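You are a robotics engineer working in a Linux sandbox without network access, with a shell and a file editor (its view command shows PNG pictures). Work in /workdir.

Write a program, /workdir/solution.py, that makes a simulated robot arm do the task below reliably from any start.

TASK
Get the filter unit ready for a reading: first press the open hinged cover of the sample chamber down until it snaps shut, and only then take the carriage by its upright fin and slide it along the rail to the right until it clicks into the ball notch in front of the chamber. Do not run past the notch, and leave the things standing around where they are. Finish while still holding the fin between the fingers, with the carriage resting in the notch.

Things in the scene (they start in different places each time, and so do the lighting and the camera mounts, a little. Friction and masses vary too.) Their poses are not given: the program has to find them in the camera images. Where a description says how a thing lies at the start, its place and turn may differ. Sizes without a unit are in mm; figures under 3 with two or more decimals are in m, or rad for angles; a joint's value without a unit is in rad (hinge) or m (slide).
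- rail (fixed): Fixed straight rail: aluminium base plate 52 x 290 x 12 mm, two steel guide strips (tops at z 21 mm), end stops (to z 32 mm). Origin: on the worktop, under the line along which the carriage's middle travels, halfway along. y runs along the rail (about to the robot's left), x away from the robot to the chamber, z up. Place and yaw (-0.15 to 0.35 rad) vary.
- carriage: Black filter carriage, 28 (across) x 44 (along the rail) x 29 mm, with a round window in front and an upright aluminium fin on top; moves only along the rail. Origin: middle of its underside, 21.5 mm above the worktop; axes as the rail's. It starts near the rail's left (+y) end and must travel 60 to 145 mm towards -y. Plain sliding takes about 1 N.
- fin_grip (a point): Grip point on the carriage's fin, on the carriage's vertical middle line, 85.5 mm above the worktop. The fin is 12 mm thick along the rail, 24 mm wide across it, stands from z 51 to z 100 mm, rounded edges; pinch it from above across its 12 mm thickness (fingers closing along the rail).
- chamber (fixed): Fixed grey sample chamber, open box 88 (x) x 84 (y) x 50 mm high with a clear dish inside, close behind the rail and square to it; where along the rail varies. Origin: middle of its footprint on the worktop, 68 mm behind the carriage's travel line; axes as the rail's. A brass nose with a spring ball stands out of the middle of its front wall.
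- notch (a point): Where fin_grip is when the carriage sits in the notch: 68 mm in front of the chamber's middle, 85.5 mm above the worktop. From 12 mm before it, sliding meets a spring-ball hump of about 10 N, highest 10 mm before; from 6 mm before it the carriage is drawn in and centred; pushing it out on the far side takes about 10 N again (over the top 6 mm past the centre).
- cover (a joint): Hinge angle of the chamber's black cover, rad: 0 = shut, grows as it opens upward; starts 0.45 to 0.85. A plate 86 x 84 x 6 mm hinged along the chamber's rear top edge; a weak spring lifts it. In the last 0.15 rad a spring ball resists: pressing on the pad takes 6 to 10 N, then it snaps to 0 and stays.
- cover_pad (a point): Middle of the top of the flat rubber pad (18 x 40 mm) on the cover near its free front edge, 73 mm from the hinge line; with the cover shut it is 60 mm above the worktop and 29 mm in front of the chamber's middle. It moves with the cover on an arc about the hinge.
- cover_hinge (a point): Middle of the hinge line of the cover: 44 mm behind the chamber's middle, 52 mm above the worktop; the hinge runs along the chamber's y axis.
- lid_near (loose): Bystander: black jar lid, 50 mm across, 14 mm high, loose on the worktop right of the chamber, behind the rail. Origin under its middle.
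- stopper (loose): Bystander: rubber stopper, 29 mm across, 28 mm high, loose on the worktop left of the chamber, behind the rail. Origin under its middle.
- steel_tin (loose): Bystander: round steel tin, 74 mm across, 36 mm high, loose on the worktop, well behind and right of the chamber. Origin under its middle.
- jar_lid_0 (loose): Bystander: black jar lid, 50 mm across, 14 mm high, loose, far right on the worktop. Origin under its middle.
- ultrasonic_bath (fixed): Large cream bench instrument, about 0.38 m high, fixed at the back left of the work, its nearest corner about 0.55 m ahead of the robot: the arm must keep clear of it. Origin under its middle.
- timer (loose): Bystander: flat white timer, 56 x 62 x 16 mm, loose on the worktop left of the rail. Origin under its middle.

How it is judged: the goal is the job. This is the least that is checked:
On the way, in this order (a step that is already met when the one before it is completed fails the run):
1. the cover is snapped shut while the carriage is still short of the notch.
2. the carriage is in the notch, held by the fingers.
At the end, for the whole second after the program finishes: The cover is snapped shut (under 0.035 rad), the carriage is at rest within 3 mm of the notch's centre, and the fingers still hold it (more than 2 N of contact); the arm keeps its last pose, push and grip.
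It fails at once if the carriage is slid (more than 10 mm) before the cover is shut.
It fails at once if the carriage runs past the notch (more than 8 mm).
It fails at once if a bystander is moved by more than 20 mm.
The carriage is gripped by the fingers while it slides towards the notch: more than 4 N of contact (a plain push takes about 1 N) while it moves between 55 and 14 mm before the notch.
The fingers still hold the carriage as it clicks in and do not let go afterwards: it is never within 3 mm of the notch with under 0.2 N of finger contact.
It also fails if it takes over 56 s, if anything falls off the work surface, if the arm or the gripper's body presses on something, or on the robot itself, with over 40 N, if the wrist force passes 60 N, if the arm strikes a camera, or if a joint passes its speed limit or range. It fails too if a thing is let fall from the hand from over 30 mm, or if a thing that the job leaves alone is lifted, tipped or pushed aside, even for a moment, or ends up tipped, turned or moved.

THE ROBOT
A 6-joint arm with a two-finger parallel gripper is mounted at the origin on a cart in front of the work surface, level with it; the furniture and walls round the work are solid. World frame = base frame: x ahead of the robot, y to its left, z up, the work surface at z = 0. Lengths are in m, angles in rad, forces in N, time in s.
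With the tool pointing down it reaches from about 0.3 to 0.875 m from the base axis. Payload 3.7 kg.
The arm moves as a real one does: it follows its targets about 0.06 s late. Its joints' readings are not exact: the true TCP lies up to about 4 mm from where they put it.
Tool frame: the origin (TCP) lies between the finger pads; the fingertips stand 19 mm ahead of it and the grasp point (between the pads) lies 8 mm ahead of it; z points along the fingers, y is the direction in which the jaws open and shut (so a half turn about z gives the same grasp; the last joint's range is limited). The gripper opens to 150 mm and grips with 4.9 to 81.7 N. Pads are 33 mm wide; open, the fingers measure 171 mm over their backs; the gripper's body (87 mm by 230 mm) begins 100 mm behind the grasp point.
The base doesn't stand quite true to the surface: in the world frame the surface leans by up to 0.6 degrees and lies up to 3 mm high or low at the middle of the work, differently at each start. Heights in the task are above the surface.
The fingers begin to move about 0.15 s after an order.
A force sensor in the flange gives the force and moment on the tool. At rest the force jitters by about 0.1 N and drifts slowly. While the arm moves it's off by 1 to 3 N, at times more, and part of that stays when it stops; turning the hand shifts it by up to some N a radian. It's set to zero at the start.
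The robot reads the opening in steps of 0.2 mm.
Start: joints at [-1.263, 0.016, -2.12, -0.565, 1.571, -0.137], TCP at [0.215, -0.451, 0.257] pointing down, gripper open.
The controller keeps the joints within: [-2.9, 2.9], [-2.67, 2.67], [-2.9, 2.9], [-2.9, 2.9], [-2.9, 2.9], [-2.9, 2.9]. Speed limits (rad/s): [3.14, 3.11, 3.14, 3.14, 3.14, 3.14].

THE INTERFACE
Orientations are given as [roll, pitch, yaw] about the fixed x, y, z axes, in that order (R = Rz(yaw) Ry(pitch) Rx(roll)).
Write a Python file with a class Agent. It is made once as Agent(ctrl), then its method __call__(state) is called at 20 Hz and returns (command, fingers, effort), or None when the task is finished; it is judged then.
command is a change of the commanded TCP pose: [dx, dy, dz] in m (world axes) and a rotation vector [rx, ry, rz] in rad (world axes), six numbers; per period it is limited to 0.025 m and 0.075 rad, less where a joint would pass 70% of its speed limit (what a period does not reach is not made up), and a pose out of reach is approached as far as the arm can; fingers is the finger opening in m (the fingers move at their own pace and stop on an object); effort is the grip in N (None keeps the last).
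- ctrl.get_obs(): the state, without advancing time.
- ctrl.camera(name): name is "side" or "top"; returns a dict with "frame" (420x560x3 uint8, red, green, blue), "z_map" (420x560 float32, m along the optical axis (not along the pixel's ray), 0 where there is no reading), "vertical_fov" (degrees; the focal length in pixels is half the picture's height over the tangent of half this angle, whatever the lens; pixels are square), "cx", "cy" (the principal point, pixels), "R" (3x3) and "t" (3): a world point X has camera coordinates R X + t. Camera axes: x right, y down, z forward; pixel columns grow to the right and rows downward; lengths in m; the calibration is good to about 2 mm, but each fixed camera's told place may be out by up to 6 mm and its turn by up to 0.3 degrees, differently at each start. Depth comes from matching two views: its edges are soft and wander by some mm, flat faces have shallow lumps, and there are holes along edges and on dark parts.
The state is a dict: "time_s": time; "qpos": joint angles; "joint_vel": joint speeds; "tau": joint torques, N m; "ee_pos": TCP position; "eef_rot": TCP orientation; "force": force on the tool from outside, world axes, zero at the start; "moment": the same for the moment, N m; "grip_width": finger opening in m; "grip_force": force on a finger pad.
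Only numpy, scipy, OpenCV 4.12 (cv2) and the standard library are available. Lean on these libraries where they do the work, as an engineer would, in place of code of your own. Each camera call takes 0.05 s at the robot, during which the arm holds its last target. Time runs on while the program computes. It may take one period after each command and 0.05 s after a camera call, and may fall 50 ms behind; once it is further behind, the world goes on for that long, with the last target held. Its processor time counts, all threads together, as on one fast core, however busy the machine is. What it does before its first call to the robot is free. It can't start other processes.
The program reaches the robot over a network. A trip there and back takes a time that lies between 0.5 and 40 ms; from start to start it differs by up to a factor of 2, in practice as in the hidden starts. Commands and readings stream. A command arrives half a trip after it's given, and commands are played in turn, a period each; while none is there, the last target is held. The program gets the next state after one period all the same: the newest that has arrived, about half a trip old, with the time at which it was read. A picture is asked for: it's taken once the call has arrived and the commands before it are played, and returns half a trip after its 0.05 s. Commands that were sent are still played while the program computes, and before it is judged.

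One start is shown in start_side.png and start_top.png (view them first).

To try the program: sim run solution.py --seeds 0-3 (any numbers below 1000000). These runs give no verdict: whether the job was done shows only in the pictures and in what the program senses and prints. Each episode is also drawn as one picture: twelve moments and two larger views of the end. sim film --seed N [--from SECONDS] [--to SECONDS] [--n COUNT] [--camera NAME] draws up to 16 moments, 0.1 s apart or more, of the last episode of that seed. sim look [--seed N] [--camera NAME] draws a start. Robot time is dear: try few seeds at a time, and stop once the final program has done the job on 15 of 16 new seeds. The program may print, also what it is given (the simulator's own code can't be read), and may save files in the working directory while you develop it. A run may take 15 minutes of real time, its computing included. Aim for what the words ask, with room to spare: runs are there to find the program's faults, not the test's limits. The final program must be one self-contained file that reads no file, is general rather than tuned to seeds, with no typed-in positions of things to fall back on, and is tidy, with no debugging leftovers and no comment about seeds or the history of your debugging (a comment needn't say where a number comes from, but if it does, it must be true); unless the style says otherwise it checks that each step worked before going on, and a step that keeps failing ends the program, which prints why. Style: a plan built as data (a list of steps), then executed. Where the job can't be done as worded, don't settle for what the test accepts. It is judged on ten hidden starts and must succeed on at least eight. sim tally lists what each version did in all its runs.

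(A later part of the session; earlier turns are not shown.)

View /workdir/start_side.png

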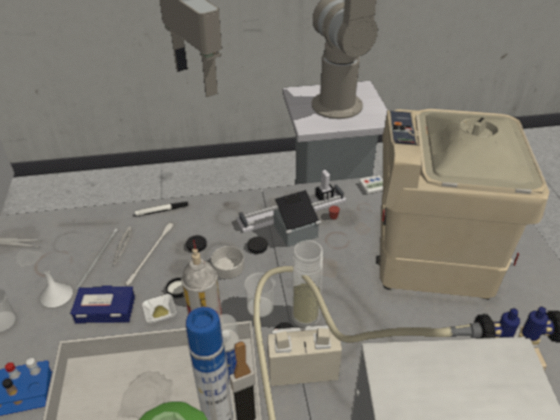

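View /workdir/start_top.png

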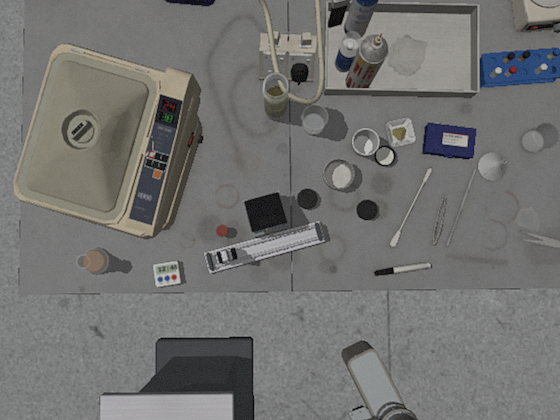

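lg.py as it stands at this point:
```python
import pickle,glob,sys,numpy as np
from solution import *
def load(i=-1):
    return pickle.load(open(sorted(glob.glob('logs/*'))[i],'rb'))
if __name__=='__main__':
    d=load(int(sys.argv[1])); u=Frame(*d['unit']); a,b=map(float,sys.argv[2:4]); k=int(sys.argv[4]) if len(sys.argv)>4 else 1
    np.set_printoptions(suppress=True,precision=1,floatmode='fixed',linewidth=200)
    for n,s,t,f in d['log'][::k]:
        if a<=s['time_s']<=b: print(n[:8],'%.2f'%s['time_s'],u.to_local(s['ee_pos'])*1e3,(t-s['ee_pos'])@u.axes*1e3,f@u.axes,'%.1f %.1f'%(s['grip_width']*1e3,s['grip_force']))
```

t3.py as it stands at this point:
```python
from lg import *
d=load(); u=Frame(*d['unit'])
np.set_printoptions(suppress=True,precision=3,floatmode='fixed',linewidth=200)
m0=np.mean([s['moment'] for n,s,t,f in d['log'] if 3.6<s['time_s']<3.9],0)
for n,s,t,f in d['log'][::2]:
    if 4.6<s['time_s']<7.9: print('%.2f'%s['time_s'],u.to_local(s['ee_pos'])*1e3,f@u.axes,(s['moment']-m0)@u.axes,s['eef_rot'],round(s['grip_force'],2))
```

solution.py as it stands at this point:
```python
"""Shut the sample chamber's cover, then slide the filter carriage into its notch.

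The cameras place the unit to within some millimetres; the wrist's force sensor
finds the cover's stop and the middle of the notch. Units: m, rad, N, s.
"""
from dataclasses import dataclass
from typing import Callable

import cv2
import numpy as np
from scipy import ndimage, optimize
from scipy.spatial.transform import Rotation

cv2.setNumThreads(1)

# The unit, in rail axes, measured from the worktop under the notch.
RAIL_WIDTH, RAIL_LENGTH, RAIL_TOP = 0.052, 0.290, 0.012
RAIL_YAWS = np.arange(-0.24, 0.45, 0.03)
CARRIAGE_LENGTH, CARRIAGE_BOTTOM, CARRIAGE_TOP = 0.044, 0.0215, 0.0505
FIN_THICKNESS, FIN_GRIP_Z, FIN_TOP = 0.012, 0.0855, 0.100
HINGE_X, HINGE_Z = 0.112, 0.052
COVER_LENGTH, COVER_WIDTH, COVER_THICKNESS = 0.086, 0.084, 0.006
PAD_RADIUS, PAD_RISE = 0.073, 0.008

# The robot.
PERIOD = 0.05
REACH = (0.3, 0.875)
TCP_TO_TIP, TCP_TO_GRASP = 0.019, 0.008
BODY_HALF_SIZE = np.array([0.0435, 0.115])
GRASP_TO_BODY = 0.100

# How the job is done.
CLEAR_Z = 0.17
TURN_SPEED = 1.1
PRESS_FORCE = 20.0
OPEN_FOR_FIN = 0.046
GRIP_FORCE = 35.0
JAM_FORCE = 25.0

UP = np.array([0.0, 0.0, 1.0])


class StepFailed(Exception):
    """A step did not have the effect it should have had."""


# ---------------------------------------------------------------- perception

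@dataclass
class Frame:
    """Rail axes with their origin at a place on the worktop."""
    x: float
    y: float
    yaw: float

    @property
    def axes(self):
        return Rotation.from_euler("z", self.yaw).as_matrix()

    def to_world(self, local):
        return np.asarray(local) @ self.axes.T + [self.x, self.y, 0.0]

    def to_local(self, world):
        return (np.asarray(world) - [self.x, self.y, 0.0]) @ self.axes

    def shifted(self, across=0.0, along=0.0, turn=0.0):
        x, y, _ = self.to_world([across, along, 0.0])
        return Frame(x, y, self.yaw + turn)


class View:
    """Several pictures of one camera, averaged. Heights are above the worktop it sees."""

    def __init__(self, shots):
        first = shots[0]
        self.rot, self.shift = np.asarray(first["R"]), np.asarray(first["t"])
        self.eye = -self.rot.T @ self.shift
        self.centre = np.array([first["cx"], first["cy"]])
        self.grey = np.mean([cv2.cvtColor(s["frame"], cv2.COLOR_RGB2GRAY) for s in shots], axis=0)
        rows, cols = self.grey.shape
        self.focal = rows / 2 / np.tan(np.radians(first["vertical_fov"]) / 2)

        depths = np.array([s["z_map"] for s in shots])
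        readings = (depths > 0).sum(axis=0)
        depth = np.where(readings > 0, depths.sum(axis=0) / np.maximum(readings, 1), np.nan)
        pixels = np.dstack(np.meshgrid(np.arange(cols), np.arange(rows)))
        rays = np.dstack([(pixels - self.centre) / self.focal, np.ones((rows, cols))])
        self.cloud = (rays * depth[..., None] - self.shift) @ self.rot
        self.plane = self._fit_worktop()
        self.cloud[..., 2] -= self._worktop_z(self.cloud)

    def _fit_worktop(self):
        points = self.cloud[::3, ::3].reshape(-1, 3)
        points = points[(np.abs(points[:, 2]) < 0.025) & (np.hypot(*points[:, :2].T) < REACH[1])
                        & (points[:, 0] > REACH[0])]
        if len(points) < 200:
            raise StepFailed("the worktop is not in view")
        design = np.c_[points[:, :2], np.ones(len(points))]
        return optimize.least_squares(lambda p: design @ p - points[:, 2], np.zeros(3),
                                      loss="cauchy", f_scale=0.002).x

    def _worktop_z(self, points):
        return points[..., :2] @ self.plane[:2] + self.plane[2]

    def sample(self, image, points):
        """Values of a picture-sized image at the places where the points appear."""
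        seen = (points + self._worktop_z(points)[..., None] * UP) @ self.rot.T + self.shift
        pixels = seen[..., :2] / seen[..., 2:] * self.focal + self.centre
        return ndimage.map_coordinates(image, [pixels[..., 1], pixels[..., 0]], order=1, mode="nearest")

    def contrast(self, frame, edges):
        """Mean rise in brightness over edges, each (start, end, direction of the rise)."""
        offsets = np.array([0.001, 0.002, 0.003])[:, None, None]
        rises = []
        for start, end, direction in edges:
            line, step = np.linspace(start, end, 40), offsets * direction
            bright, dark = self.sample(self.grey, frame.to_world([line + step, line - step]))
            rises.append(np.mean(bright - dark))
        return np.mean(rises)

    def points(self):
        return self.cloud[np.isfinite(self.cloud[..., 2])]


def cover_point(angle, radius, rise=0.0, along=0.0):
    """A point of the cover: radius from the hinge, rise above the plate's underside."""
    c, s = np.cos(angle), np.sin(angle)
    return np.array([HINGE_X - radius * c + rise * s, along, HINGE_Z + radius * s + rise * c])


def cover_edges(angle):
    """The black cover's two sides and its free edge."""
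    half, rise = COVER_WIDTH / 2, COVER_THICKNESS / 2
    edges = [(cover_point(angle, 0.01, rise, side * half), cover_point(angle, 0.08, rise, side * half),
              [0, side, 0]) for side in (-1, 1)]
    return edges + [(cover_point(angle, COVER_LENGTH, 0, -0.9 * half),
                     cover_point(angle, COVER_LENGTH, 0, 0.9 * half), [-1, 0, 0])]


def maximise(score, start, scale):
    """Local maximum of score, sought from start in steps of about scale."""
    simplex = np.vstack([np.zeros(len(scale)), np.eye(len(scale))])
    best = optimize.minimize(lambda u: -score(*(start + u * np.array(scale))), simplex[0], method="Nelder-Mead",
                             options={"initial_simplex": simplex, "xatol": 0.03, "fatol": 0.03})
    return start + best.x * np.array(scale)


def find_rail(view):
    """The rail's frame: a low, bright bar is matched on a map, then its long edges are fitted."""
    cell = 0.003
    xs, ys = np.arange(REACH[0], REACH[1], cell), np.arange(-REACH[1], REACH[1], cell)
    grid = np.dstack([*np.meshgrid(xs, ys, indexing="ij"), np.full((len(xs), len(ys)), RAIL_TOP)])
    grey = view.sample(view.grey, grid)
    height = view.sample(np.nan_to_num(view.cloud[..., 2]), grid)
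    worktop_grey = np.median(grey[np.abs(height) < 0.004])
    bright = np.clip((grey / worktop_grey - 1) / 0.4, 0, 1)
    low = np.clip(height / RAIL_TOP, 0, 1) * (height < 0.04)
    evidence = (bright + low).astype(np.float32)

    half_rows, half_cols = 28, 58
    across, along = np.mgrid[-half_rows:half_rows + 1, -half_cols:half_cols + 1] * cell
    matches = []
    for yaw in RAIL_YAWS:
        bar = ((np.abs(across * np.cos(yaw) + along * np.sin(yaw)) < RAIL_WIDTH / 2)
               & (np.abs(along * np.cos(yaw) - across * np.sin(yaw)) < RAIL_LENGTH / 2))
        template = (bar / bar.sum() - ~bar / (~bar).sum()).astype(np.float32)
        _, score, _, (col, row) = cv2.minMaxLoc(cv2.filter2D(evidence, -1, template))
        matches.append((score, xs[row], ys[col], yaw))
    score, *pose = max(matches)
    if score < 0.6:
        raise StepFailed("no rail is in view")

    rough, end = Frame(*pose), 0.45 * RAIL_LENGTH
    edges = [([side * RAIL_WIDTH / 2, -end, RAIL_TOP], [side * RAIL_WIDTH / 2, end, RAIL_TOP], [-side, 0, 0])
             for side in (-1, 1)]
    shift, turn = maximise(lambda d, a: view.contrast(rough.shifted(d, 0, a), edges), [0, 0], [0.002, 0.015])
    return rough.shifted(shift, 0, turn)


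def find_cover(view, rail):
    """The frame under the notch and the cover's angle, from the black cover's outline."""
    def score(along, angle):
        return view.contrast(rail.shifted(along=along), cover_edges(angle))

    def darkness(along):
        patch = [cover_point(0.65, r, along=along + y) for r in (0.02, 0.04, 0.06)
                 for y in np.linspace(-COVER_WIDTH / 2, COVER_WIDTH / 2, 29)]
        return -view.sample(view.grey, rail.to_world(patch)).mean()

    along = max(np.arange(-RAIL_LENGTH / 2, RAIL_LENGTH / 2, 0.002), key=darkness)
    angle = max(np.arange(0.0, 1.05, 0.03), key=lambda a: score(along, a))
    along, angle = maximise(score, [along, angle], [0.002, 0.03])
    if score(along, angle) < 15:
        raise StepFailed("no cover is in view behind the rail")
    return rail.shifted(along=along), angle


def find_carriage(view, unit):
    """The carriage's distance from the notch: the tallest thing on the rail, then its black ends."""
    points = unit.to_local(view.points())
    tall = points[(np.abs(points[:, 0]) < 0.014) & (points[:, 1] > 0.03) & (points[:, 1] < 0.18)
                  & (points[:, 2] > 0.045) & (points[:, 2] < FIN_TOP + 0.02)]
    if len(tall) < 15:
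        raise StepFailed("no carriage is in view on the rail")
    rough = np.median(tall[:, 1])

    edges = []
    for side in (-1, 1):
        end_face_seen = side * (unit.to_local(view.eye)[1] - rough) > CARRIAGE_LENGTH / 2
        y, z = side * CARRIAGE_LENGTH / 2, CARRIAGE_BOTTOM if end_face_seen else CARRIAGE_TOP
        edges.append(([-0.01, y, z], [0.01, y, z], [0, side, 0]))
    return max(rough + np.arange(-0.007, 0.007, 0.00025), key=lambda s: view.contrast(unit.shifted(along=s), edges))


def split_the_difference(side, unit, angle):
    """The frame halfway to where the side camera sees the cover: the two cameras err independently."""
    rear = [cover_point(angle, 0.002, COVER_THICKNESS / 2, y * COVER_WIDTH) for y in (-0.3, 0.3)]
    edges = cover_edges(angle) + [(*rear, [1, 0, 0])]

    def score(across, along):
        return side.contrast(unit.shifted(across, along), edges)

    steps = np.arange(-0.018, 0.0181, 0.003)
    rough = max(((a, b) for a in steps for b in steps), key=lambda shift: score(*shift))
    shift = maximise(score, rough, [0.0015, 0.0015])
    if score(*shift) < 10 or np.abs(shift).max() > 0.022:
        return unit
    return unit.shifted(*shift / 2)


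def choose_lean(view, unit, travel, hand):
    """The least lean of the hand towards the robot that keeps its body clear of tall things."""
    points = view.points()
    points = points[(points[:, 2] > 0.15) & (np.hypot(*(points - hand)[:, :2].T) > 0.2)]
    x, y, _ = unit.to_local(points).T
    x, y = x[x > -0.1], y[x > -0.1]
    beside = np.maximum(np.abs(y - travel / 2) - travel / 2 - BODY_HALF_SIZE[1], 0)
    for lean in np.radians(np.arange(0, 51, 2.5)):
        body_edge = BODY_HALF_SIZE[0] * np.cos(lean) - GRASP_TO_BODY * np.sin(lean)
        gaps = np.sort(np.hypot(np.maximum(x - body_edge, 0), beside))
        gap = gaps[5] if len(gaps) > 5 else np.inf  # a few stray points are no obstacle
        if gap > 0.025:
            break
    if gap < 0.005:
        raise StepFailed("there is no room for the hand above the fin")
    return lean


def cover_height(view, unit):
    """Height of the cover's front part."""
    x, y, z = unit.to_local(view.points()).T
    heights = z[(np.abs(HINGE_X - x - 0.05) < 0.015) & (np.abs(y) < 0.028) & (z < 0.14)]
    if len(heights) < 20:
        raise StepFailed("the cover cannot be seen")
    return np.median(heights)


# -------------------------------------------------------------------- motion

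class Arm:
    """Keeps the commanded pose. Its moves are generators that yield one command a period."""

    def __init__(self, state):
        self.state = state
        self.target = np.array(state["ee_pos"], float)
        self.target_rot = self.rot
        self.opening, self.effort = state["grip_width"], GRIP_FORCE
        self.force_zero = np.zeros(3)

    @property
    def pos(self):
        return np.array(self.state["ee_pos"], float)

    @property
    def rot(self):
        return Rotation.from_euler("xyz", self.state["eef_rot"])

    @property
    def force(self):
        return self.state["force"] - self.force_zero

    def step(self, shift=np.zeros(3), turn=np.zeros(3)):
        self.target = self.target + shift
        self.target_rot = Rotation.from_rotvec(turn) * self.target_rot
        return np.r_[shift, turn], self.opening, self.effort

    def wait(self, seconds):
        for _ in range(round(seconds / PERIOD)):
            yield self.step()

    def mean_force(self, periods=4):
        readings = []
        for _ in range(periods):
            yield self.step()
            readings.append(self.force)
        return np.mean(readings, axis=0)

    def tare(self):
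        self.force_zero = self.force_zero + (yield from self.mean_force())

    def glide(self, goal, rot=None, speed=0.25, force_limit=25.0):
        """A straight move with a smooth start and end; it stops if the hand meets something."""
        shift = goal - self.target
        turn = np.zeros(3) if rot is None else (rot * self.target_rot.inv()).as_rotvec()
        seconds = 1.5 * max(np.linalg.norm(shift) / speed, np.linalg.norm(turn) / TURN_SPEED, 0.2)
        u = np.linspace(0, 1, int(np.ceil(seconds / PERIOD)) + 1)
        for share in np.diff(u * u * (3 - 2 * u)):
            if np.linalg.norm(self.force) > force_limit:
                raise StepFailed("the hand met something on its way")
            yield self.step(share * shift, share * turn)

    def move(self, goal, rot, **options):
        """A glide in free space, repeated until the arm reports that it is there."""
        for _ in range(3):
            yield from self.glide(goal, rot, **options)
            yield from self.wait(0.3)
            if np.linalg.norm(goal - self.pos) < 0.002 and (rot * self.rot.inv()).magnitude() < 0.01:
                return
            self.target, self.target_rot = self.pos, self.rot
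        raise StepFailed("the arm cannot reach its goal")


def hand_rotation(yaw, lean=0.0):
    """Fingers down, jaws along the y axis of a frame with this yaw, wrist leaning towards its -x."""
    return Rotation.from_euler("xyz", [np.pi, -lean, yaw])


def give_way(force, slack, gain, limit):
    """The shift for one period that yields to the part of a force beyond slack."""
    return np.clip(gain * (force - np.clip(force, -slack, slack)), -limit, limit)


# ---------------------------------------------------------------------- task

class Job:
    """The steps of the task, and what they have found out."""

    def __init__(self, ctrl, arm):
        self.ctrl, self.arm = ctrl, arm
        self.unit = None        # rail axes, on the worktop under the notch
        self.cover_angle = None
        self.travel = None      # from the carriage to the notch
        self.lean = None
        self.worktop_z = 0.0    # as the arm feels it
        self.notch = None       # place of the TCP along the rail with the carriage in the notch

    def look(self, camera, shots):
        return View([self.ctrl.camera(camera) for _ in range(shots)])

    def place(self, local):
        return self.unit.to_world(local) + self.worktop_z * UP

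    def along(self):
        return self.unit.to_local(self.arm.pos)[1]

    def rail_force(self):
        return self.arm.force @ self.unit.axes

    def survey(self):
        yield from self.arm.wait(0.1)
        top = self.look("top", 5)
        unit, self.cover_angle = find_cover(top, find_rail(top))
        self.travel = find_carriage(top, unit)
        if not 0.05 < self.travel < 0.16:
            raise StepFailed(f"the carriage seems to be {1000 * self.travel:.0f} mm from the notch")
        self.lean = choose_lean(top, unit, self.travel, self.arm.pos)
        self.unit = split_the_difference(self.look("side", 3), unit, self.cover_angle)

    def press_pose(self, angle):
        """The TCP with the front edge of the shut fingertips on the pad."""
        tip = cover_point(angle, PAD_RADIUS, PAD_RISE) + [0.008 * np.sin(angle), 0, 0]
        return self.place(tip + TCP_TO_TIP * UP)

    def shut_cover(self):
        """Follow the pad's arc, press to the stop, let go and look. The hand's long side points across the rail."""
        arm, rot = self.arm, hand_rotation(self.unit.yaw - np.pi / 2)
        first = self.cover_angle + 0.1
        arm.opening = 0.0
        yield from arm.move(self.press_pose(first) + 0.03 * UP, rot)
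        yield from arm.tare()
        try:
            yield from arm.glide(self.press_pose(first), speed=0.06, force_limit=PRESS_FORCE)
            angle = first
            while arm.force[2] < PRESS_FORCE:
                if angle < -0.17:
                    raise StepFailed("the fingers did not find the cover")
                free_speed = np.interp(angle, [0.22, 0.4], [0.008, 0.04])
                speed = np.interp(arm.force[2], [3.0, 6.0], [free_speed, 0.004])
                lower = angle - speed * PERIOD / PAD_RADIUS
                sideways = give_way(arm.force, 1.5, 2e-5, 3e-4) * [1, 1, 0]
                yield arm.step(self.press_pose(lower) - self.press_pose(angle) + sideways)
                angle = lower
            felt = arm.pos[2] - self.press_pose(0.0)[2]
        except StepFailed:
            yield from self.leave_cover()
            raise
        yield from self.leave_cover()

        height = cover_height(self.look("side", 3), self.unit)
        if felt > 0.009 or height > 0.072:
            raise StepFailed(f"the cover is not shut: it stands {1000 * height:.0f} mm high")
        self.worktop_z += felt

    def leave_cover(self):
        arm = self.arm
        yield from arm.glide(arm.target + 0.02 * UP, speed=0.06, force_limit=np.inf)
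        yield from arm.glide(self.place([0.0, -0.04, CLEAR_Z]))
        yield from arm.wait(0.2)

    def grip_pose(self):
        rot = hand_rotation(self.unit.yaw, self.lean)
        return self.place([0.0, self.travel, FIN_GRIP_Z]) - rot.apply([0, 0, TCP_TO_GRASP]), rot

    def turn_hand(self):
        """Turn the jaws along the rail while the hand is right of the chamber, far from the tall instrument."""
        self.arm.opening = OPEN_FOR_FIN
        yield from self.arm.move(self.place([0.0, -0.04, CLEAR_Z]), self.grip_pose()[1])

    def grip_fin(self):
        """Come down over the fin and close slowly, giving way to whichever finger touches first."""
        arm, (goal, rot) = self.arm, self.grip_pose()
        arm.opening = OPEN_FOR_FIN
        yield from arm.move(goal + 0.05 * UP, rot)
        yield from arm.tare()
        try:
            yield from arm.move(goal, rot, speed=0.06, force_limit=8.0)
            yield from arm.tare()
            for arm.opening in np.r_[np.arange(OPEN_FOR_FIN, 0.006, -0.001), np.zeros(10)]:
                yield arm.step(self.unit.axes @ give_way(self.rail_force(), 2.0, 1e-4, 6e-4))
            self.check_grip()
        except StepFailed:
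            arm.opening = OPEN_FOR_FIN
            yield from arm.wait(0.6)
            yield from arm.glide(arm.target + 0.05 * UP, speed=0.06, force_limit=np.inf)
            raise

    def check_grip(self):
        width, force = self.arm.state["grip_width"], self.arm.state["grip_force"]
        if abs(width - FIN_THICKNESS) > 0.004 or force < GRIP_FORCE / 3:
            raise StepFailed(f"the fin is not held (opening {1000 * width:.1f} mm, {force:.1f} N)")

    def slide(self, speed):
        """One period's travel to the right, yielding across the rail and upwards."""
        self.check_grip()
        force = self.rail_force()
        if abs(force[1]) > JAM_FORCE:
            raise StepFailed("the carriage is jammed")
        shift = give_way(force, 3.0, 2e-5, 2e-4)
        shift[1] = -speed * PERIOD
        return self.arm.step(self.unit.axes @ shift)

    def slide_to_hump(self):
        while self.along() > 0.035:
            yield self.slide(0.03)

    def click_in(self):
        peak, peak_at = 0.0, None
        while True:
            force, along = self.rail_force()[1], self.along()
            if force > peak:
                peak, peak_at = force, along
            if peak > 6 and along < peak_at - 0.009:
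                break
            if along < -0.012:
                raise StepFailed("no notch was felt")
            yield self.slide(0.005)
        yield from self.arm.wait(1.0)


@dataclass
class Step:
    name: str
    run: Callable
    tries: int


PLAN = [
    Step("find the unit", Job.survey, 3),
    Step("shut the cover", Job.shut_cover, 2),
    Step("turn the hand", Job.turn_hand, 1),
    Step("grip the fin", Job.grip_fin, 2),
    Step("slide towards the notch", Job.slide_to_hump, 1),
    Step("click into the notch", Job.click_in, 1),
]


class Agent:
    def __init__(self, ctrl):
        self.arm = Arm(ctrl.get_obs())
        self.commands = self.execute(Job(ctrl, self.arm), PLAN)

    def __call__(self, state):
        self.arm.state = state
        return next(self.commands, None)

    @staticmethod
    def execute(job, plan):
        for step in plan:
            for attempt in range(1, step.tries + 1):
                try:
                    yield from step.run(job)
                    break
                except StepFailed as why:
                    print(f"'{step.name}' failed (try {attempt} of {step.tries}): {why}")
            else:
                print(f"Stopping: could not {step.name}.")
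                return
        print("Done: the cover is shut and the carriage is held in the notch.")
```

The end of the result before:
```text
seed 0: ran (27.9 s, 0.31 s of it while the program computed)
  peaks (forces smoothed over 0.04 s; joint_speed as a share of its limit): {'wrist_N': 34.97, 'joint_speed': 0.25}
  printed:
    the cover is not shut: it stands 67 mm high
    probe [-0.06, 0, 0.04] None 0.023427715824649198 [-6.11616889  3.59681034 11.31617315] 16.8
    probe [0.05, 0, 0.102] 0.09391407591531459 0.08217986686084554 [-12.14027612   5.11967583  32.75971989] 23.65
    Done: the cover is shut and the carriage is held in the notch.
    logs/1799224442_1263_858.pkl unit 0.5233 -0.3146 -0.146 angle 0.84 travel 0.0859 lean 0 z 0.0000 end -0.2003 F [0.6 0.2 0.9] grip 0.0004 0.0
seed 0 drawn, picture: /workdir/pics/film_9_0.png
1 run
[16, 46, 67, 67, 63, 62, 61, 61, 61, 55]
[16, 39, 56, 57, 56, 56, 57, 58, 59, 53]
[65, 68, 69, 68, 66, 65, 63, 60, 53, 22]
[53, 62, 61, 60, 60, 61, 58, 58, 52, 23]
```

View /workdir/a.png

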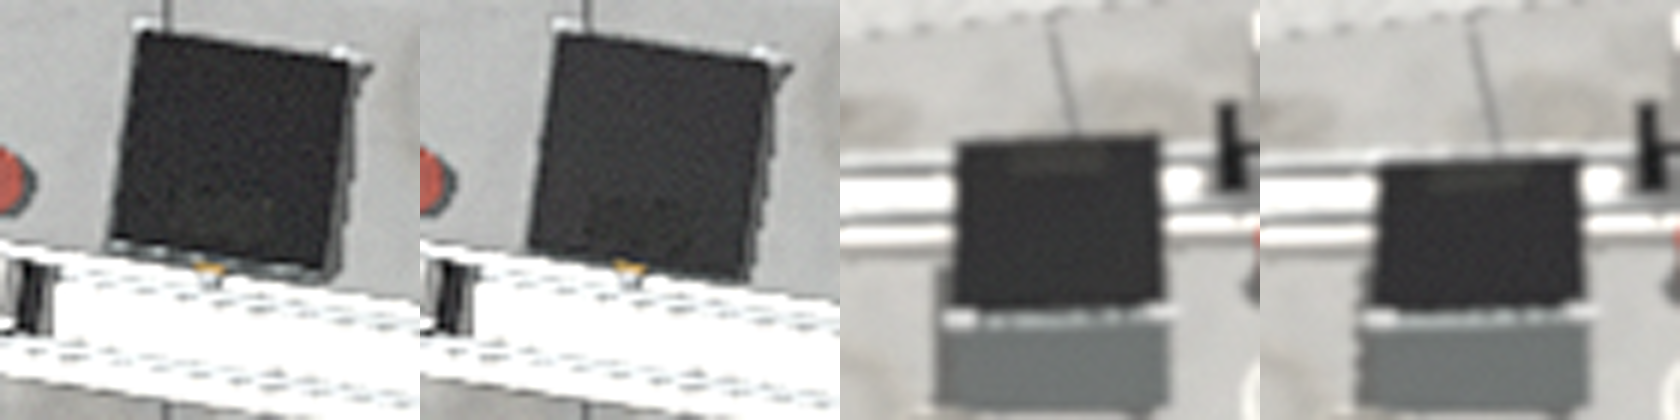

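```bash
cd /workdir; python3 lg.py -1 20 23.9
```

```text
exp 20.00 [50.3 -0.3 99.8] [-0.3  0.3 -1.4] [0.5 0.1 0.7] 0.4 0.0
exp 20.05 [50.2 -0.3 99.4] [-0.2  0.3 -1.3] [ 0.2 -0.2  0.4] 0.4 0.0
exp 20.10 [50.2 -0.3 99.0] [-0.2  0.3 -1.2] [ 0.4 -0.1  0.8] 0.4 0.0
exp 20.15 [50.2 -0.2 98.7] [-0.2  0.2 -1.2] [ 0.7 -0.2  1.0] 0.4 0.0
exp 20.20 [50.1 -0.2 98.3] [-0.1  0.2 -1.1] [ 0.6 -0.2  1.0] 0.4 0.0
exp 20.25 [50.1 -0.2 98.0] [-0.1  0.2 -1.1] [ 0.3 -0.0  0.6] 0.4 0.0
exp 20.30 [50.1 -0.2 97.7] [-0.1  0.2 -1.1] [ 0.4 -0.1  0.9] 0.4 0.0
exp 20.35 [50.1 -0.2 97.4] [-0.1  0.2 -1.1] [ 0.4 -0.3  0.7] 0.4 0.0
exp 20.40 [50.1 -0.2 97.1] [-0.1  0.2 -1.1] [ 0.3 -0.4  0.8] 0.4 0.0
exp 20.45 [50.1 -0.2 96.8] [-0.1  0.2 -1.1] [ 0.6 -0.2  0.7] 0.4 0.0
exp 20.50 [50.1 -0.2 96.4] [-0.1  0.2 -1.0] [ 0.9 -0.4  0.5] 0.4 0.0
exp 20.55 [50.0 -0.2 96.1] [-0.0  0.2 -1.0] [ 0.7 -0.4  0.5] 0.4 0.0
exp 20.60 [50.1 -0.2 95.8] [-0.1  0.2 -1.0] [ 1.1 -0.3  0.7] 0.4 0.0
exp 20.65 [50.1 -0.2 95.5] [-0.1  0.2 -1.0] [ 0.9 -0.2  0.6] 0.4 0.0
exp 20.70 [50.0 -0.2 95.2] [-0.0  0.2 -1.0] [ 0.9 -0.1  0.3] 0.4 0.0
exp 20.75 [50.1 -0.2 94.9] [-0.1  0.2 -1.0] [ 0.7 -0.2  0.7] 0.4 0.0
exp 20.80 [50.0 -0.2 94.6] [-0.0  0.2 -1.0] [ 0.7 -0.3  0.8] 0.4 0.0
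exp 20.85 [50.1 -0.2 94.3] [-0.1  0.2 -1.0] [ 0.2 -0.3  2.2] 0.4 0.6
exp 20.90 [50.1 -0.2 94.1] [-0.1  0.2 -1.1] [-0.8  0.2  2.8] 0.4 1.0
exp 20.95 [50.1 -0.2 93.9] [-0.1  0.2 -1.2] [-2.1  0.6  4.5] 0.4 1.7
exp 21.00 [50.1 -0.2 93.7] [-0.2  0.2 -1.3] [-3.6  0.7  6.4] 0.4 2.5
exp 21.05 [50.1 -0.3 93.6] [-0.3  0.3 -1.5] [-5.4  1.4  8.7] 0.4 3.5
exp 21.10 [50.1 -0.3 93.4] [-0.4  0.3 -1.6] [-6.7  2.2 10.9] 0.4 4.4
exp 21.15 [50.1 -0.3 93.3] [-0.5  0.4 -1.8] [-7.5  2.8 12.3] 0.4 5.2
exp 21.20 [50.1 -0.3 93.2] [-0.6  0.4 -2.0] [-8.6  3.1 14.1] 0.4 5.9
exp 21.25 [50.1 -0.3 93.2] [-0.7  0.4 -2.3] [-9.1  3.3 15.3] 0.4 6.6
exp 21.30 [50.1 -0.3 93.1] [-0.9  0.5 -2.5] [-9.3  3.4 15.0] 0.4 6.3
exp 21.35 [50.0 -0.3 92.9] [-1.0  0.5 -2.6] [-8.5  2.5 15.1] 0.4 6.4
exp 21.40 [50.0 -0.3 92.7] [-1.1  0.6 -2.7] [-8.9  3.2 16.7] 0.4 7.1
exp 21.45 [50.0 -0.4 92.6] [-1.2  0.7 -2.9] [-9.4  3.5 17.9] 0.4 7.8
exp 21.50 [49.9 -0.4 92.5] [-1.3  0.7 -3.1] [-10.1   4.0  18.9] 0.4 8.4
exp 21.55 [49.9 -0.4 92.5] [-1.5  0.8 -3.4] [-10.9   4.5  20.2] 0.4 9.0
exp 21.60 [49.9 -0.4 92.4] [-1.7  0.8 -3.6] [-10.5   4.3  21.5] 0.4 9.5
exp 21.65 [49.9 -0.4 92.4] [-1.8  0.9 -3.9] [-10.9   5.0  22.3] 0.4 10.0
exp 21.70 [49.9 -0.4 92.3] [-2.0  1.0 -4.1] [-11.4   4.6  23.2] 0.4 10.6
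exp 21.75 [49.9 -0.4 92.2] [-2.2  1.1 -4.3] [-11.6   5.5  24.3] 0.4 11.1
exp 21.80 [49.8 -0.4 92.2] [-2.3  1.2 -4.6] [-11.4   5.2  25.6] 0.4 11.6
exp 21.85 [49.8 -0.4 92.1] [-2.5  1.2 -4.8] [-11.4   5.3  26.8] 0.4 12.1
exp 21.90 [49.8 -0.4 92.1] [-2.7  1.3 -5.1] [-11.9   5.4  27.7] 0.4 12.6
exp 21.95 [49.8 -0.4 92.1] [-2.9  1.4 -5.4] [-12.1   5.4  28.7] 0.4 13.1
exp 22.00 [49.8 -0.4 92.0] [-3.1  1.5 -5.6] [-12.3   5.6  29.9] 0.4 13.6
exp 22.05 [49.6 -0.3 91.8] [-3.1  1.5 -5.7] [-6.9  2.8 21.6] 0.4 9.7
exp 22.10 [49.5 -0.3 91.3] [-3.0  1.5 -5.5] [-5.0  2.1 21.0] 0.4 9.5
exp 22.15 [49.4 -0.3 90.9] [-3.0  1.5 -5.4] [-5.5  2.5 21.2] 0.4 10.0
exp 22.20 [49.4 -0.3 90.6] [-3.0  1.5 -5.4] [-5.9  2.7 22.4] 0.4 10.5
exp 22.25 [49.1 -0.2 90.0] [-2.8  1.4 -5.1] [ 0.3 -0.7 11.7] 0.4 5.4
exp 22.30 [49.0 -0.1 89.3] [-2.7  1.3 -4.7] [ 1.3 -0.2 11.6] 0.4 5.5
exp 22.35 [49.0 -0.1 88.8] [-2.6  1.3 -4.5] [ 0.4  0.2 12.5] 0.4 5.9
exp 22.40 [48.6  0.0 87.9] [-2.2  1.2 -3.9] [ 3.7 -1.8  5.3] 0.4 2.4
exp 22.45 [48.5  0.0 87.3] [-2.0  1.1 -3.6] [ 4.4 -2.0  5.3] 0.4 2.3
exp 22.50 [48.2  0.2 86.5] [-1.7  1.0 -3.1] [ 3.2 -1.6  3.7] 0.4 1.5
exp 22.55 [47.5  0.6 85.3] [-1.0  0.6 -2.2] [ 1.0 -1.0  0.8] 0.4 0.2
exp 22.60 [46.6  1.0 83.9] [-0.2  0.1 -1.1] [ 0.1 -0.4  1.2] 0.4 0.2
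exp 22.65 [46.4  1.2 83.3] [ 0.0 -0.0 -0.8] [ 0.5 -0.8  7.2] 0.4 3.3
exp 22.70 [46.5  1.1 83.2] [-0.0  0.0 -1.0] [-2.6  0.5  8.6] 0.4 4.1
exp 22.75 [46.5  1.1 83.2] [-0.1  0.1 -1.3] [-4.0  1.2  9.8] 0.4 4.7
exp 22.80 [46.6  1.1 83.1] [-0.2  0.1 -1.5] [-6.4  1.8 12.4] 0.4 6.0
exp 22.85 [46.6  1.0 83.0] [-0.4  0.1 -1.7] [-7.6  2.7 14.7] 0.4 7.1
exp 22.90 [46.5  1.0 82.9] [-0.5  0.2 -1.9] [-8.7  3.2 16.5] 0.4 8.0
exp 22.95 [46.5  1.0 82.9] [-0.6  0.3 -2.2] [-9.4  3.7 18.0] 0.4 8.7
exp 23.00 [46.5  1.0 82.8] [-0.8  0.3 -2.4] [-9.9  3.6 19.4] 0.4 9.4
exp 23.05 [46.5  1.0 82.8] [-1.0  0.4 -2.7] [-10.5   3.8  21.0] 0.4 10.0
exp 23.10 [46.5  1.0 82.7] [-1.1  0.5 -2.9] [-10.7   4.3  21.9] 0.4 10.6
exp 23.15 [46.5  1.0 82.6] [-1.3  0.5 -3.1] [-10.8   4.5  22.8] 0.4 11.2
exp 23.20 [46.5  1.0 82.6] [-1.5  0.6 -3.4] [-11.5   4.6  24.1] 0.4 11.7
exp 23.25 [46.5  1.0 82.5] [-1.7  0.7 -3.6] [-11.4   4.8  25.2] 0.4 12.3
exp 23.30 [46.5  1.0 82.5] [-1.9  0.8 -3.9] [-11.5   5.1  26.2] 0.4 12.8
exp 23.35 [46.4  1.0 82.5] [-2.0  0.8 -4.2] [-11.5   5.3  27.1] 0.4 13.3
exp 23.40 [46.4  1.0 82.4] [-2.2  0.9 -4.4] [-11.7   5.2  28.2] 0.4 13.8
exp 23.45 [46.4  1.0 82.3] [-2.4  1.0 -4.6] [-12.0   5.3  29.1] 0.4 14.2
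exp 23.50 [46.4  1.0 82.3] [-2.6  1.1 -4.9] [-11.8   5.6  30.0] 0.4 14.7
exp 23.55 [46.4  1.0 82.2] [-2.8  1.2 -5.1] [-11.9   5.6  31.2] 0.4 15.2
exp 23.60 [46.4  1.0 82.2] [-3.0  1.3 -5.4] [-11.8   5.7  31.9] 0.4 15.6
exp 23.65 [46.4  1.0 82.2] [-2.7  1.2 -2.9] [-12.1   5.1  32.8] 0.4 16.1
exp 23.70 [46.3  1.0 82.1] [-2.1  1.0  3.9] [-11.0   5.1  33.7] 0.4 16.4
exp 23.75 [46.2  1.1 82.5] [-1.1  0.5 13.3] [-0.5  1.2 22.3] 0.4 11.4
exp 23.80 [44.9  1.9 83.9] [ 1.3 -0.6 23.4] [ 1.8  0.1 -1.6] 0.4 0.0
exp 23.85 [42.5  3.1 87.7] [ 4.7 -2.2 31.8] [ 0.4  0.8 -2.3] 0.4 0.0
exp 23.90 [42.4  3.2 96.8] [ 5.9 -2.6 34.2] [ 0.3  0.6 -2.1] 0.4 0.0
```

```bash
cd /workdir; cat > t3.py <<'E'
from lg import *
d=load(); u=Frame(*d['unit'])
np.set_printoptions(suppress=True,precision=3,floatmode='fixed',linewidth=200)
def W(a,b): 
    L=[(s['time_s'],u.to_local(s['ee_pos']),s['force']@u.axes,s['moment']@u.axes,s['grip_force'],s['tau']) for n,s,t,f in d['log'] if a<s['time_s']<b]
    return [np.array(x) for x in zip(*L)]
for (a,b),(c,e) in(((16.2,16.55),(16.6,17.1)),((20.3,20.8),(20.8,23.8))):
    z=W(a,b); t,p,F,M,g,tau=W(c,e); F=F-z[2].mean(0); M=M-z[3].mean(0); tau=tau-z[5].mean(0)
    for i in range(0,len(t),1 if a<17 else 2): print('%.2f'%t[i],p[i,2].round(4),F[i],M[i],g[i].round(1),tau[i].round(1))
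    k=F[:,2]>3
    print('My fit',np.linalg.lstsq(-F[k][:,[0,2]],M[k,1],rcond=None)[0],'Mx fit',np.linalg.lstsq(F[k][:,[1,2]],M[k,0],rcond=None)[0])
E
python3 t3.py
```

```text
16.65 0.0242 [0.046 0.272 0.007] [-0.000 -0.006 -0.006] 0.0 [ 0.300 -0.100 -0.100  0.000  0.000 -0.000]
16.70 0.0239 [-0.117  0.328 -0.167] [ 0.004  0.006 -0.002] 0.0 [ 0.300 -0.100 -0.100 -0.000  0.000 -0.000]
16.75 0.0236 [-0.237  0.470 -0.087] [ 0.009 -0.007  0.007] 0.0 [ 0.400 -0.100 -0.100  0.000  0.000 -0.000]
16.80 0.0234 [-5.946  3.466 10.565] [0.942 1.498 0.076] 5.3 [0.400 2.000 0.400 0.300 0.000 0.000]
16.85 0.0234 [-6.584  3.715 12.721] [0.972 1.554 0.092] 6.3 [ 0.400 -3.600  1.300  1.100  0.000 -0.000]
16.90 0.0236 [ 1.290 -0.031 -0.514] [-0.053 -0.094  0.004] 0.0 [  0.400 -23.900   1.100   3.400   0.100  -0.000]
16.95 0.0248 [ 0.451 -0.801 -2.086] [-0.041 -0.008 -0.009] 0.0 [  0.500 -35.400   2.500   2.700   0.000   0.000]
17.00 0.0288 [ 0.164 -0.298 -2.145] [-0.017 -0.007 -0.002] 0.0 [  0.500 -32.600   4.700   2.200   0.000   0.000]
17.05 0.0358 [ 0.735 -0.399 -1.438] [ 0.014 -0.012 -0.002] 0.0 [  0.500 -26.200   5.600   2.400   0.100   0.000]
My fit [0.433 0.102] Mx fit [ 0.355 -0.027]
20.85 0.0943 [-0.504 -0.020  1.553] [0.027 0.082 0.004] 0.6 [ 0.200  0.000 -0.100  0.000  0.000  0.000]
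20.95 0.0939 [-2.857  0.885  3.924] [ 0.179  0.684 -0.002] 1.7 [ 0.300  1.700 -0.200  0.000  0.000 -0.000]
21.05 0.0936 [-6.077  1.668  8.097] [ 0.429  1.513 -0.020] 3.5 [ 0.300  3.500 -0.200 -0.000  0.000 -0.000]
21.15 0.0933 [-8.247  3.065 11.705] [ 0.695  2.155 -0.017] 5.2 [ 0.000  5.500 -0.300 -0.000  0.100 -0.000]
21.25 0.0932 [-9.831  3.567 14.725] [ 0.868  2.563 -0.034] 6.6 [-0.200  7.100 -0.500  0.100  0.100 -0.100]
21.35 0.0929 [-9.181  2.735 14.512] [ 0.704  2.326 -0.023] 6.4 [-0.400  7.200 -0.800  0.400  0.200 -0.100]
21.45 0.0926 [-10.063   3.746  17.283] [ 0.902  2.635 -0.038] 7.8 [-0.400  8.500 -1.300  0.600  0.300 -0.200]
21.55 0.0925 [-11.630   4.769  19.619] [ 1.082  2.906 -0.044] 9.0 [-0.600 10.000 -1.700  0.700  0.200 -0.200]
21.65 0.0924 [-11.651   5.241  21.735] [ 1.176  3.043 -0.039] 10.0 [-0.700 11.300 -2.200  1.100  0.200 -0.200]
21.75 0.0922 [-12.264   5.788  23.728] [ 1.262  3.183 -0.040] 11.1 [-0.800 12.600 -2.800  1.300  0.200 -0.200]
21.85 0.0921 [-12.074   5.535  26.167] [ 1.312  3.251 -0.052] 12.1 [-0.800 13.800 -3.400  1.700  0.200 -0.300]
21.95 0.0921 [-12.821   5.632  28.065] [ 1.370  3.360 -0.031] 13.1 [-0.900 15.100 -4.000  2.000  0.200 -0.300]
22.05 0.0918 [-7.640  3.056 20.974] [ 0.720  1.970 -0.024] 9.7 [-0.700 13.800 -4.300  2.000  0.200 -0.300]
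22.15 0.0909 [-6.159  2.792 20.553] [ 0.651  1.576 -0.024] 10.0 [-0.700 11.400 -4.900  2.600  0.200 -0.300]
22.25 0.09 [-0.394 -0.427 11.088] [-0.061  0.044 -0.012] 5.4 [-0.600  8.500 -4.600  2.200  0.200 -0.400]
22.35 0.0888 [-0.299  0.487 11.901] [-0.003  0.120  0.017] 5.9 [-0.400  6.800 -4.900  2.500  0.200 -0.400]
22.45 0.0873 [ 3.734 -1.731  4.664] [-0.501 -0.911  0.006] 2.3 [-0.100  3.000 -4.200  2.100  0.200 -0.400]
22.55 0.0853 [ 0.297 -0.683  0.194] [-0.070 -0.091 -0.007] 0.2 [-0.300  0.800 -1.200  1.600  0.200 -0.300]
22.65 0.0833 [-0.243 -0.501  6.618] [-0.026  0.011 -0.005] 3.3 [-0.400  1.300 -1.200  1.300  0.100 -0.400]
22.75 0.0832 [-4.746  1.441  9.186] [0.371 1.200 0.009] 4.7 [-0.500  5.300 -1.700  0.600  0.100 -0.400]
22.85 0.083 [-8.340  2.967 14.063] [0.719 2.124 0.017] 7.1 [-0.400  7.100 -1.500  0.500  0.100 -0.400]
22.95 0.0829 [-10.128   3.924  17.400] [0.978 2.518 0.012] 8.7 [-0.600  8.800 -1.700  0.700  0.100 -0.400]
23.05 0.0828 [-11.244   4.062  20.374] [ 1.091  2.767 -0.003] 10.0 [-0.700 10.300 -2.100  1.000  0.100 -0.300]
23.15 0.0826 [-11.544   4.751  22.216] [1.234 2.901 0.018] 11.2 [-0.800 11.600 -2.600  1.200  0.100 -0.400]
23.25 0.0825 [-12.110   5.103  24.544] [ 1.326  3.031 -0.003] 12.3 [-1.000 12.900 -3.200  1.600  0.100 -0.400]
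23.35 0.0825 [-12.251   5.551  26.465] [1.402 3.104 0.010] 13.3 [-1.100 14.100 -3.700  1.900  0.100 -0.300]
23.45 0.0823 [-12.739   5.574  28.476] [1.450 3.146 0.016] 14.2 [-1.200 15.300 -4.400  2.200  0.100 -0.300]
23.55 0.0822 [-12.572   5.894  30.578] [1.507 3.172 0.004] 15.2 [-1.200 16.500 -5.000  2.600  0.100 -0.300]
23.65 0.0822 [-12.849   5.391  32.154] [1.532 3.188 0.008] 16.1 [-1.300 17.600 -5.700  2.900  0.100 -0.400]
23.75 0.0825 [-1.238  1.459 21.691] [ 0.376  0.156 -0.012] 11.4 [ -0.900 -11.700  -0.800   7.700  -0.100  -0.300]
My fit [0.258 0.001] Mx fit [0.244 0.001]
```

```bash
cd /workdir; python3 - <<'E'
s=open('solution.py').read()
s=s.replace('''            angle = first
            while arm.force[2] < PRESS_FORCE:
''','''            angle, catch_z = first, None
            while np.linalg.norm(arm.force) < PRESS_LIMIT:
                if catch_z is None and arm.force[2] > 3.5:
                    catch_z = arm.pos[2]
                if catch_z is not None and catch_z - arm.pos[2] > 0.008 and arm.force[2] > SEAT_FORCE:
                    break
''')
s=s.replace("if angle < -0.17:","if angle < -0.25:").replace("force_limit=PRESS_FORCE","force_limit=SEAT_FORCE")
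s=s.replace("PRESS_FORCE = 20.0","SEAT_FORCE = 10.0\nPRESS_LIMIT = 36.0")
open('solution.py','w').write(s)
E
cat solution.py tail.py > dev.py; sim run dev.py --seeds 0-2
cat > plot.py <<'E'
from lg import *
def panel(xs,ys,title,xr,yr):
    im=np.full((260,420,3),255,np.uint8)
    X=lambda x:((np.array(x)-xr[0])/(xr[1]-xr[0])*420).astype(int); Y=lambda y:(260-(np.array(y)-yr[0])/(yr[1]-yr[0])*260).astype(int)
    for g in range(int(np.ceil(min(xr)/5))*5,int(max(xr))+1,5): cv2.line(im,(int(X(g)),0),(int(X(g)),260),(220,)*3); cv2.putText(im,str(g),(int(X(g)),255),0,.3,(0,0,0))
    for g in range(-20,45,5): cv2.line(im,(0,int(Y(g))),(420,int(Y(g))),(220 if g else 100,)*3); cv2.putText(im,str(g),(0,int(Y(g))),0,.3,(0,0,0))
    for y,c in zip(ys,((0,0,255),(0,160,0),(255,0,0))): cv2.polylines(im,[np.c_[X(xs),Y(y)].astype(np.int32)],0,c,1,cv2.LINE_AA)
    cv2.putText(im,title,(30,12),0,.4,(0,0,0)); return im
rows=[]
for i in range(-int(sys.argv[1]),0):
    d=load(i); u=Frame(*d['unit']); row=[]
    for names,ax,xr,yr in((('shut',),2,(105,70),(-10,40)),(('slid','clic','sett'),1,(40,-15),(-15,25))):
        L=[(u.to_local(s['ee_pos'])*1e3,f@u.axes) for n,s,t,f in d['log'] if n[:4] in names] or [(np.zeros(3),)*2]
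        p,f=map(np.array,zip(*L)); row.append(panel(p[:,ax],f.T,f'{i} %.4f'%u.x,xr,yr))
    rows.append(np.hstack(row))
if len(rows)%2: rows.append(rows[0]*0)
cv2.imwrite('a.png',np.vstack([np.hstack(rows[i:i+2]) for i in range(0,len(rows),2)]))
E
python3 plot.py 3
```

View /workdir/a.png

```text
seed 0: ran (29.86 s, 0.23 s of it while the program computed)
  peaks (forces smoothed over 0.04 s; joint_speed as a share of its limit): {'wrist_N': 27.53, 'joint_speed': 0.35}
  printed:
    Done: the cover is shut and the carriage is held in the notch.
    logs/1799224565_1354_858.pkl unit 0.5233 -0.3146 -0.146 angle 0.84 travel 0.0859 lean 0 z 0.0042 end -0.0036 F [ 5.3  0.5 -6.5] grip 0.0119 35.0
seed 1: ran (30.76 s, 0.23 s of it while the program computed)
  peaks (forces smoothed over 0.04 s; joint_speed as a share of its limit): {'wrist_N': 23.41, 'joint_speed': 0.35}
  printed:
    Done: the cover is shut and the carriage is held in the notch.
    logs/1799224568_1356_1095.pkl unit 0.4834 -0.2648 0.324 angle 0.59 travel 0.1095 lean 0 z 0.0019 end -0.0053 F [ 5.4  0.7 -5.3] grip 0.0119 35.0
seed 2: ran (30.3 s, 0.23 s of it while the program computed)
  peaks (forces smoothed over 0.04 s; joint_speed as a share of its limit): {'wrist_N': 29.24, 'joint_speed': 0.36}
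  printed:
    Done: the cover is shut and the carriage is held in the notch.
    logs/1799224568_1355_863.pkl unit 0.4812 -0.2019 -0.105 angle 0.88 travel 0.0863 lean 22 z 0.0011 end -0.0040 F [-1.4  1.1  5.2] grip 0.0119 35.0
seed 0 drawn, picture: /workdir/pics/film_12_0.png
seed 1 drawn, picture: /workdir/pics/film_12_1.png
seed 2 drawn, picture: /workdir/pics/film_12_2.png
3 run
```

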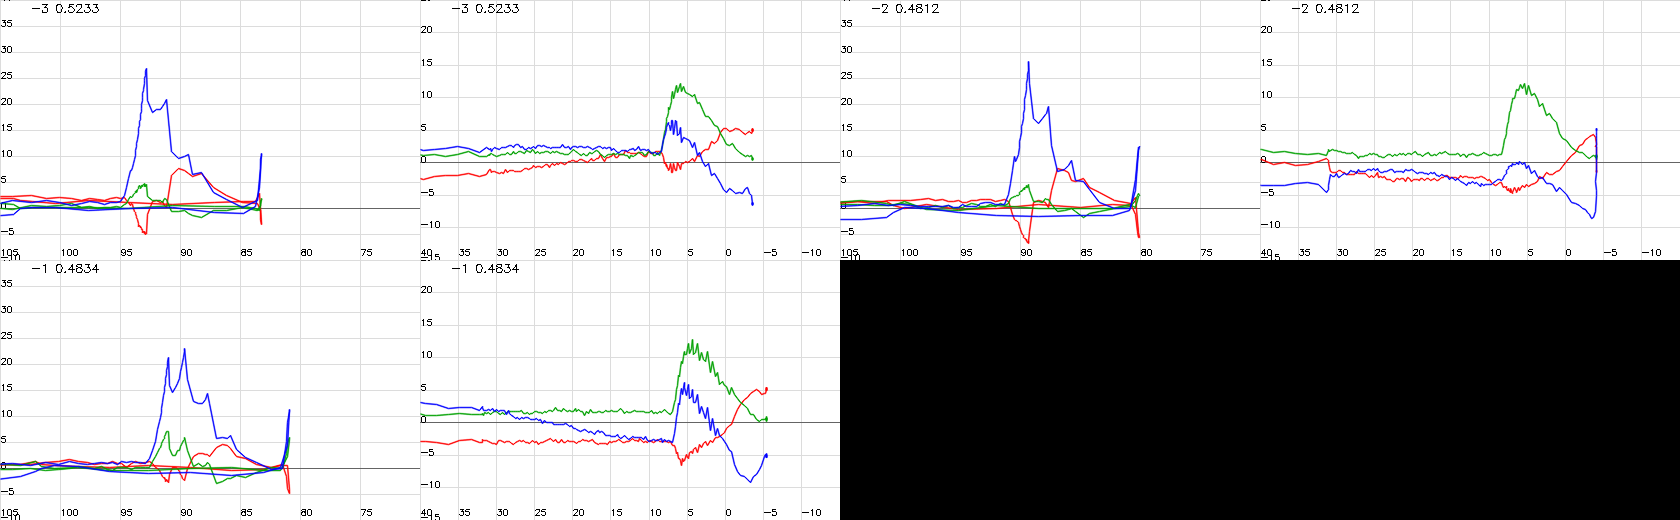

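```bash
cd /workdir; cat > exp.py <<'E'

def wiggle(j):
    for sgn in (1,-1,1):
        a=j.along()
        while sgn*j.rail_force()[1]<6 and abs(j.along()-a)<.012:
            yield j.slide(sgn*.003)
        print('wall',sgn,j.along())
        yield from j.arm.wait(.3)
PLAN.append(Step('settle',wiggle,1))
E
sed 's/\[0.008, 0.04\])/[0.016, 0.04])/; s/\[free_speed, 0.004\]/[free_speed, 0.016]/' solution.py | cat - exp.py tail.py > dev.py; sim run dev.py --seeds 0-1; python3 plot.py 2
```

View /workdir/a.png

View /workdir/pics/film_12_2.png

```text
seed 0: ran (32.31 s, 0.23 s of it while the program computed)
  peaks (forces smoothed over 0.04 s; joint_speed as a share of its limit): {'wrist_N': 25.98, 'joint_speed': 0.35}
  printed:
    wall 1 -0.004381579581714062
    wall -1 -0.0033456542659899414
    wall 1 -0.004428460683158054
    Done: the cover is shut and the carriage is held in the notch.
    logs/1799224608_1436_858.pkl unit 0.5233 -0.3146 -0.146 angle 0.84 travel 0.0859 lean 0 z 0.0040 end -0.0045 F [-5.2  6.5  4.6] grip 0.0119 35.0
seed 1: ran (33.36 s, 0.23 s of it while the program computed)
  peaks (forces smoothed over 0.04 s; joint_speed as a share of its limit): {'wrist_N': 27.36, 'joint_speed': 0.35}
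  printed:
    wall 1 -0.005938023347999783
    wall -1 -0.004943036571786701
    wall 1 -0.006023276298813361
    Done: the cover is shut and the carriage is held in the notch.
    logs/1799224609_1437_1095.pkl unit 0.4834 -0.2648 0.324 angle 0.59 travel 0.1095 lean 0 z 0.0019 end -0.0061 F [-3.6  6.6  6.5] grip 0.0119 35.0
seed 0 drawn, picture: /workdir/pics/film_14_0.png
seed 1 drawn, picture: /workdir/pics/film_14_1.png
2 run
```

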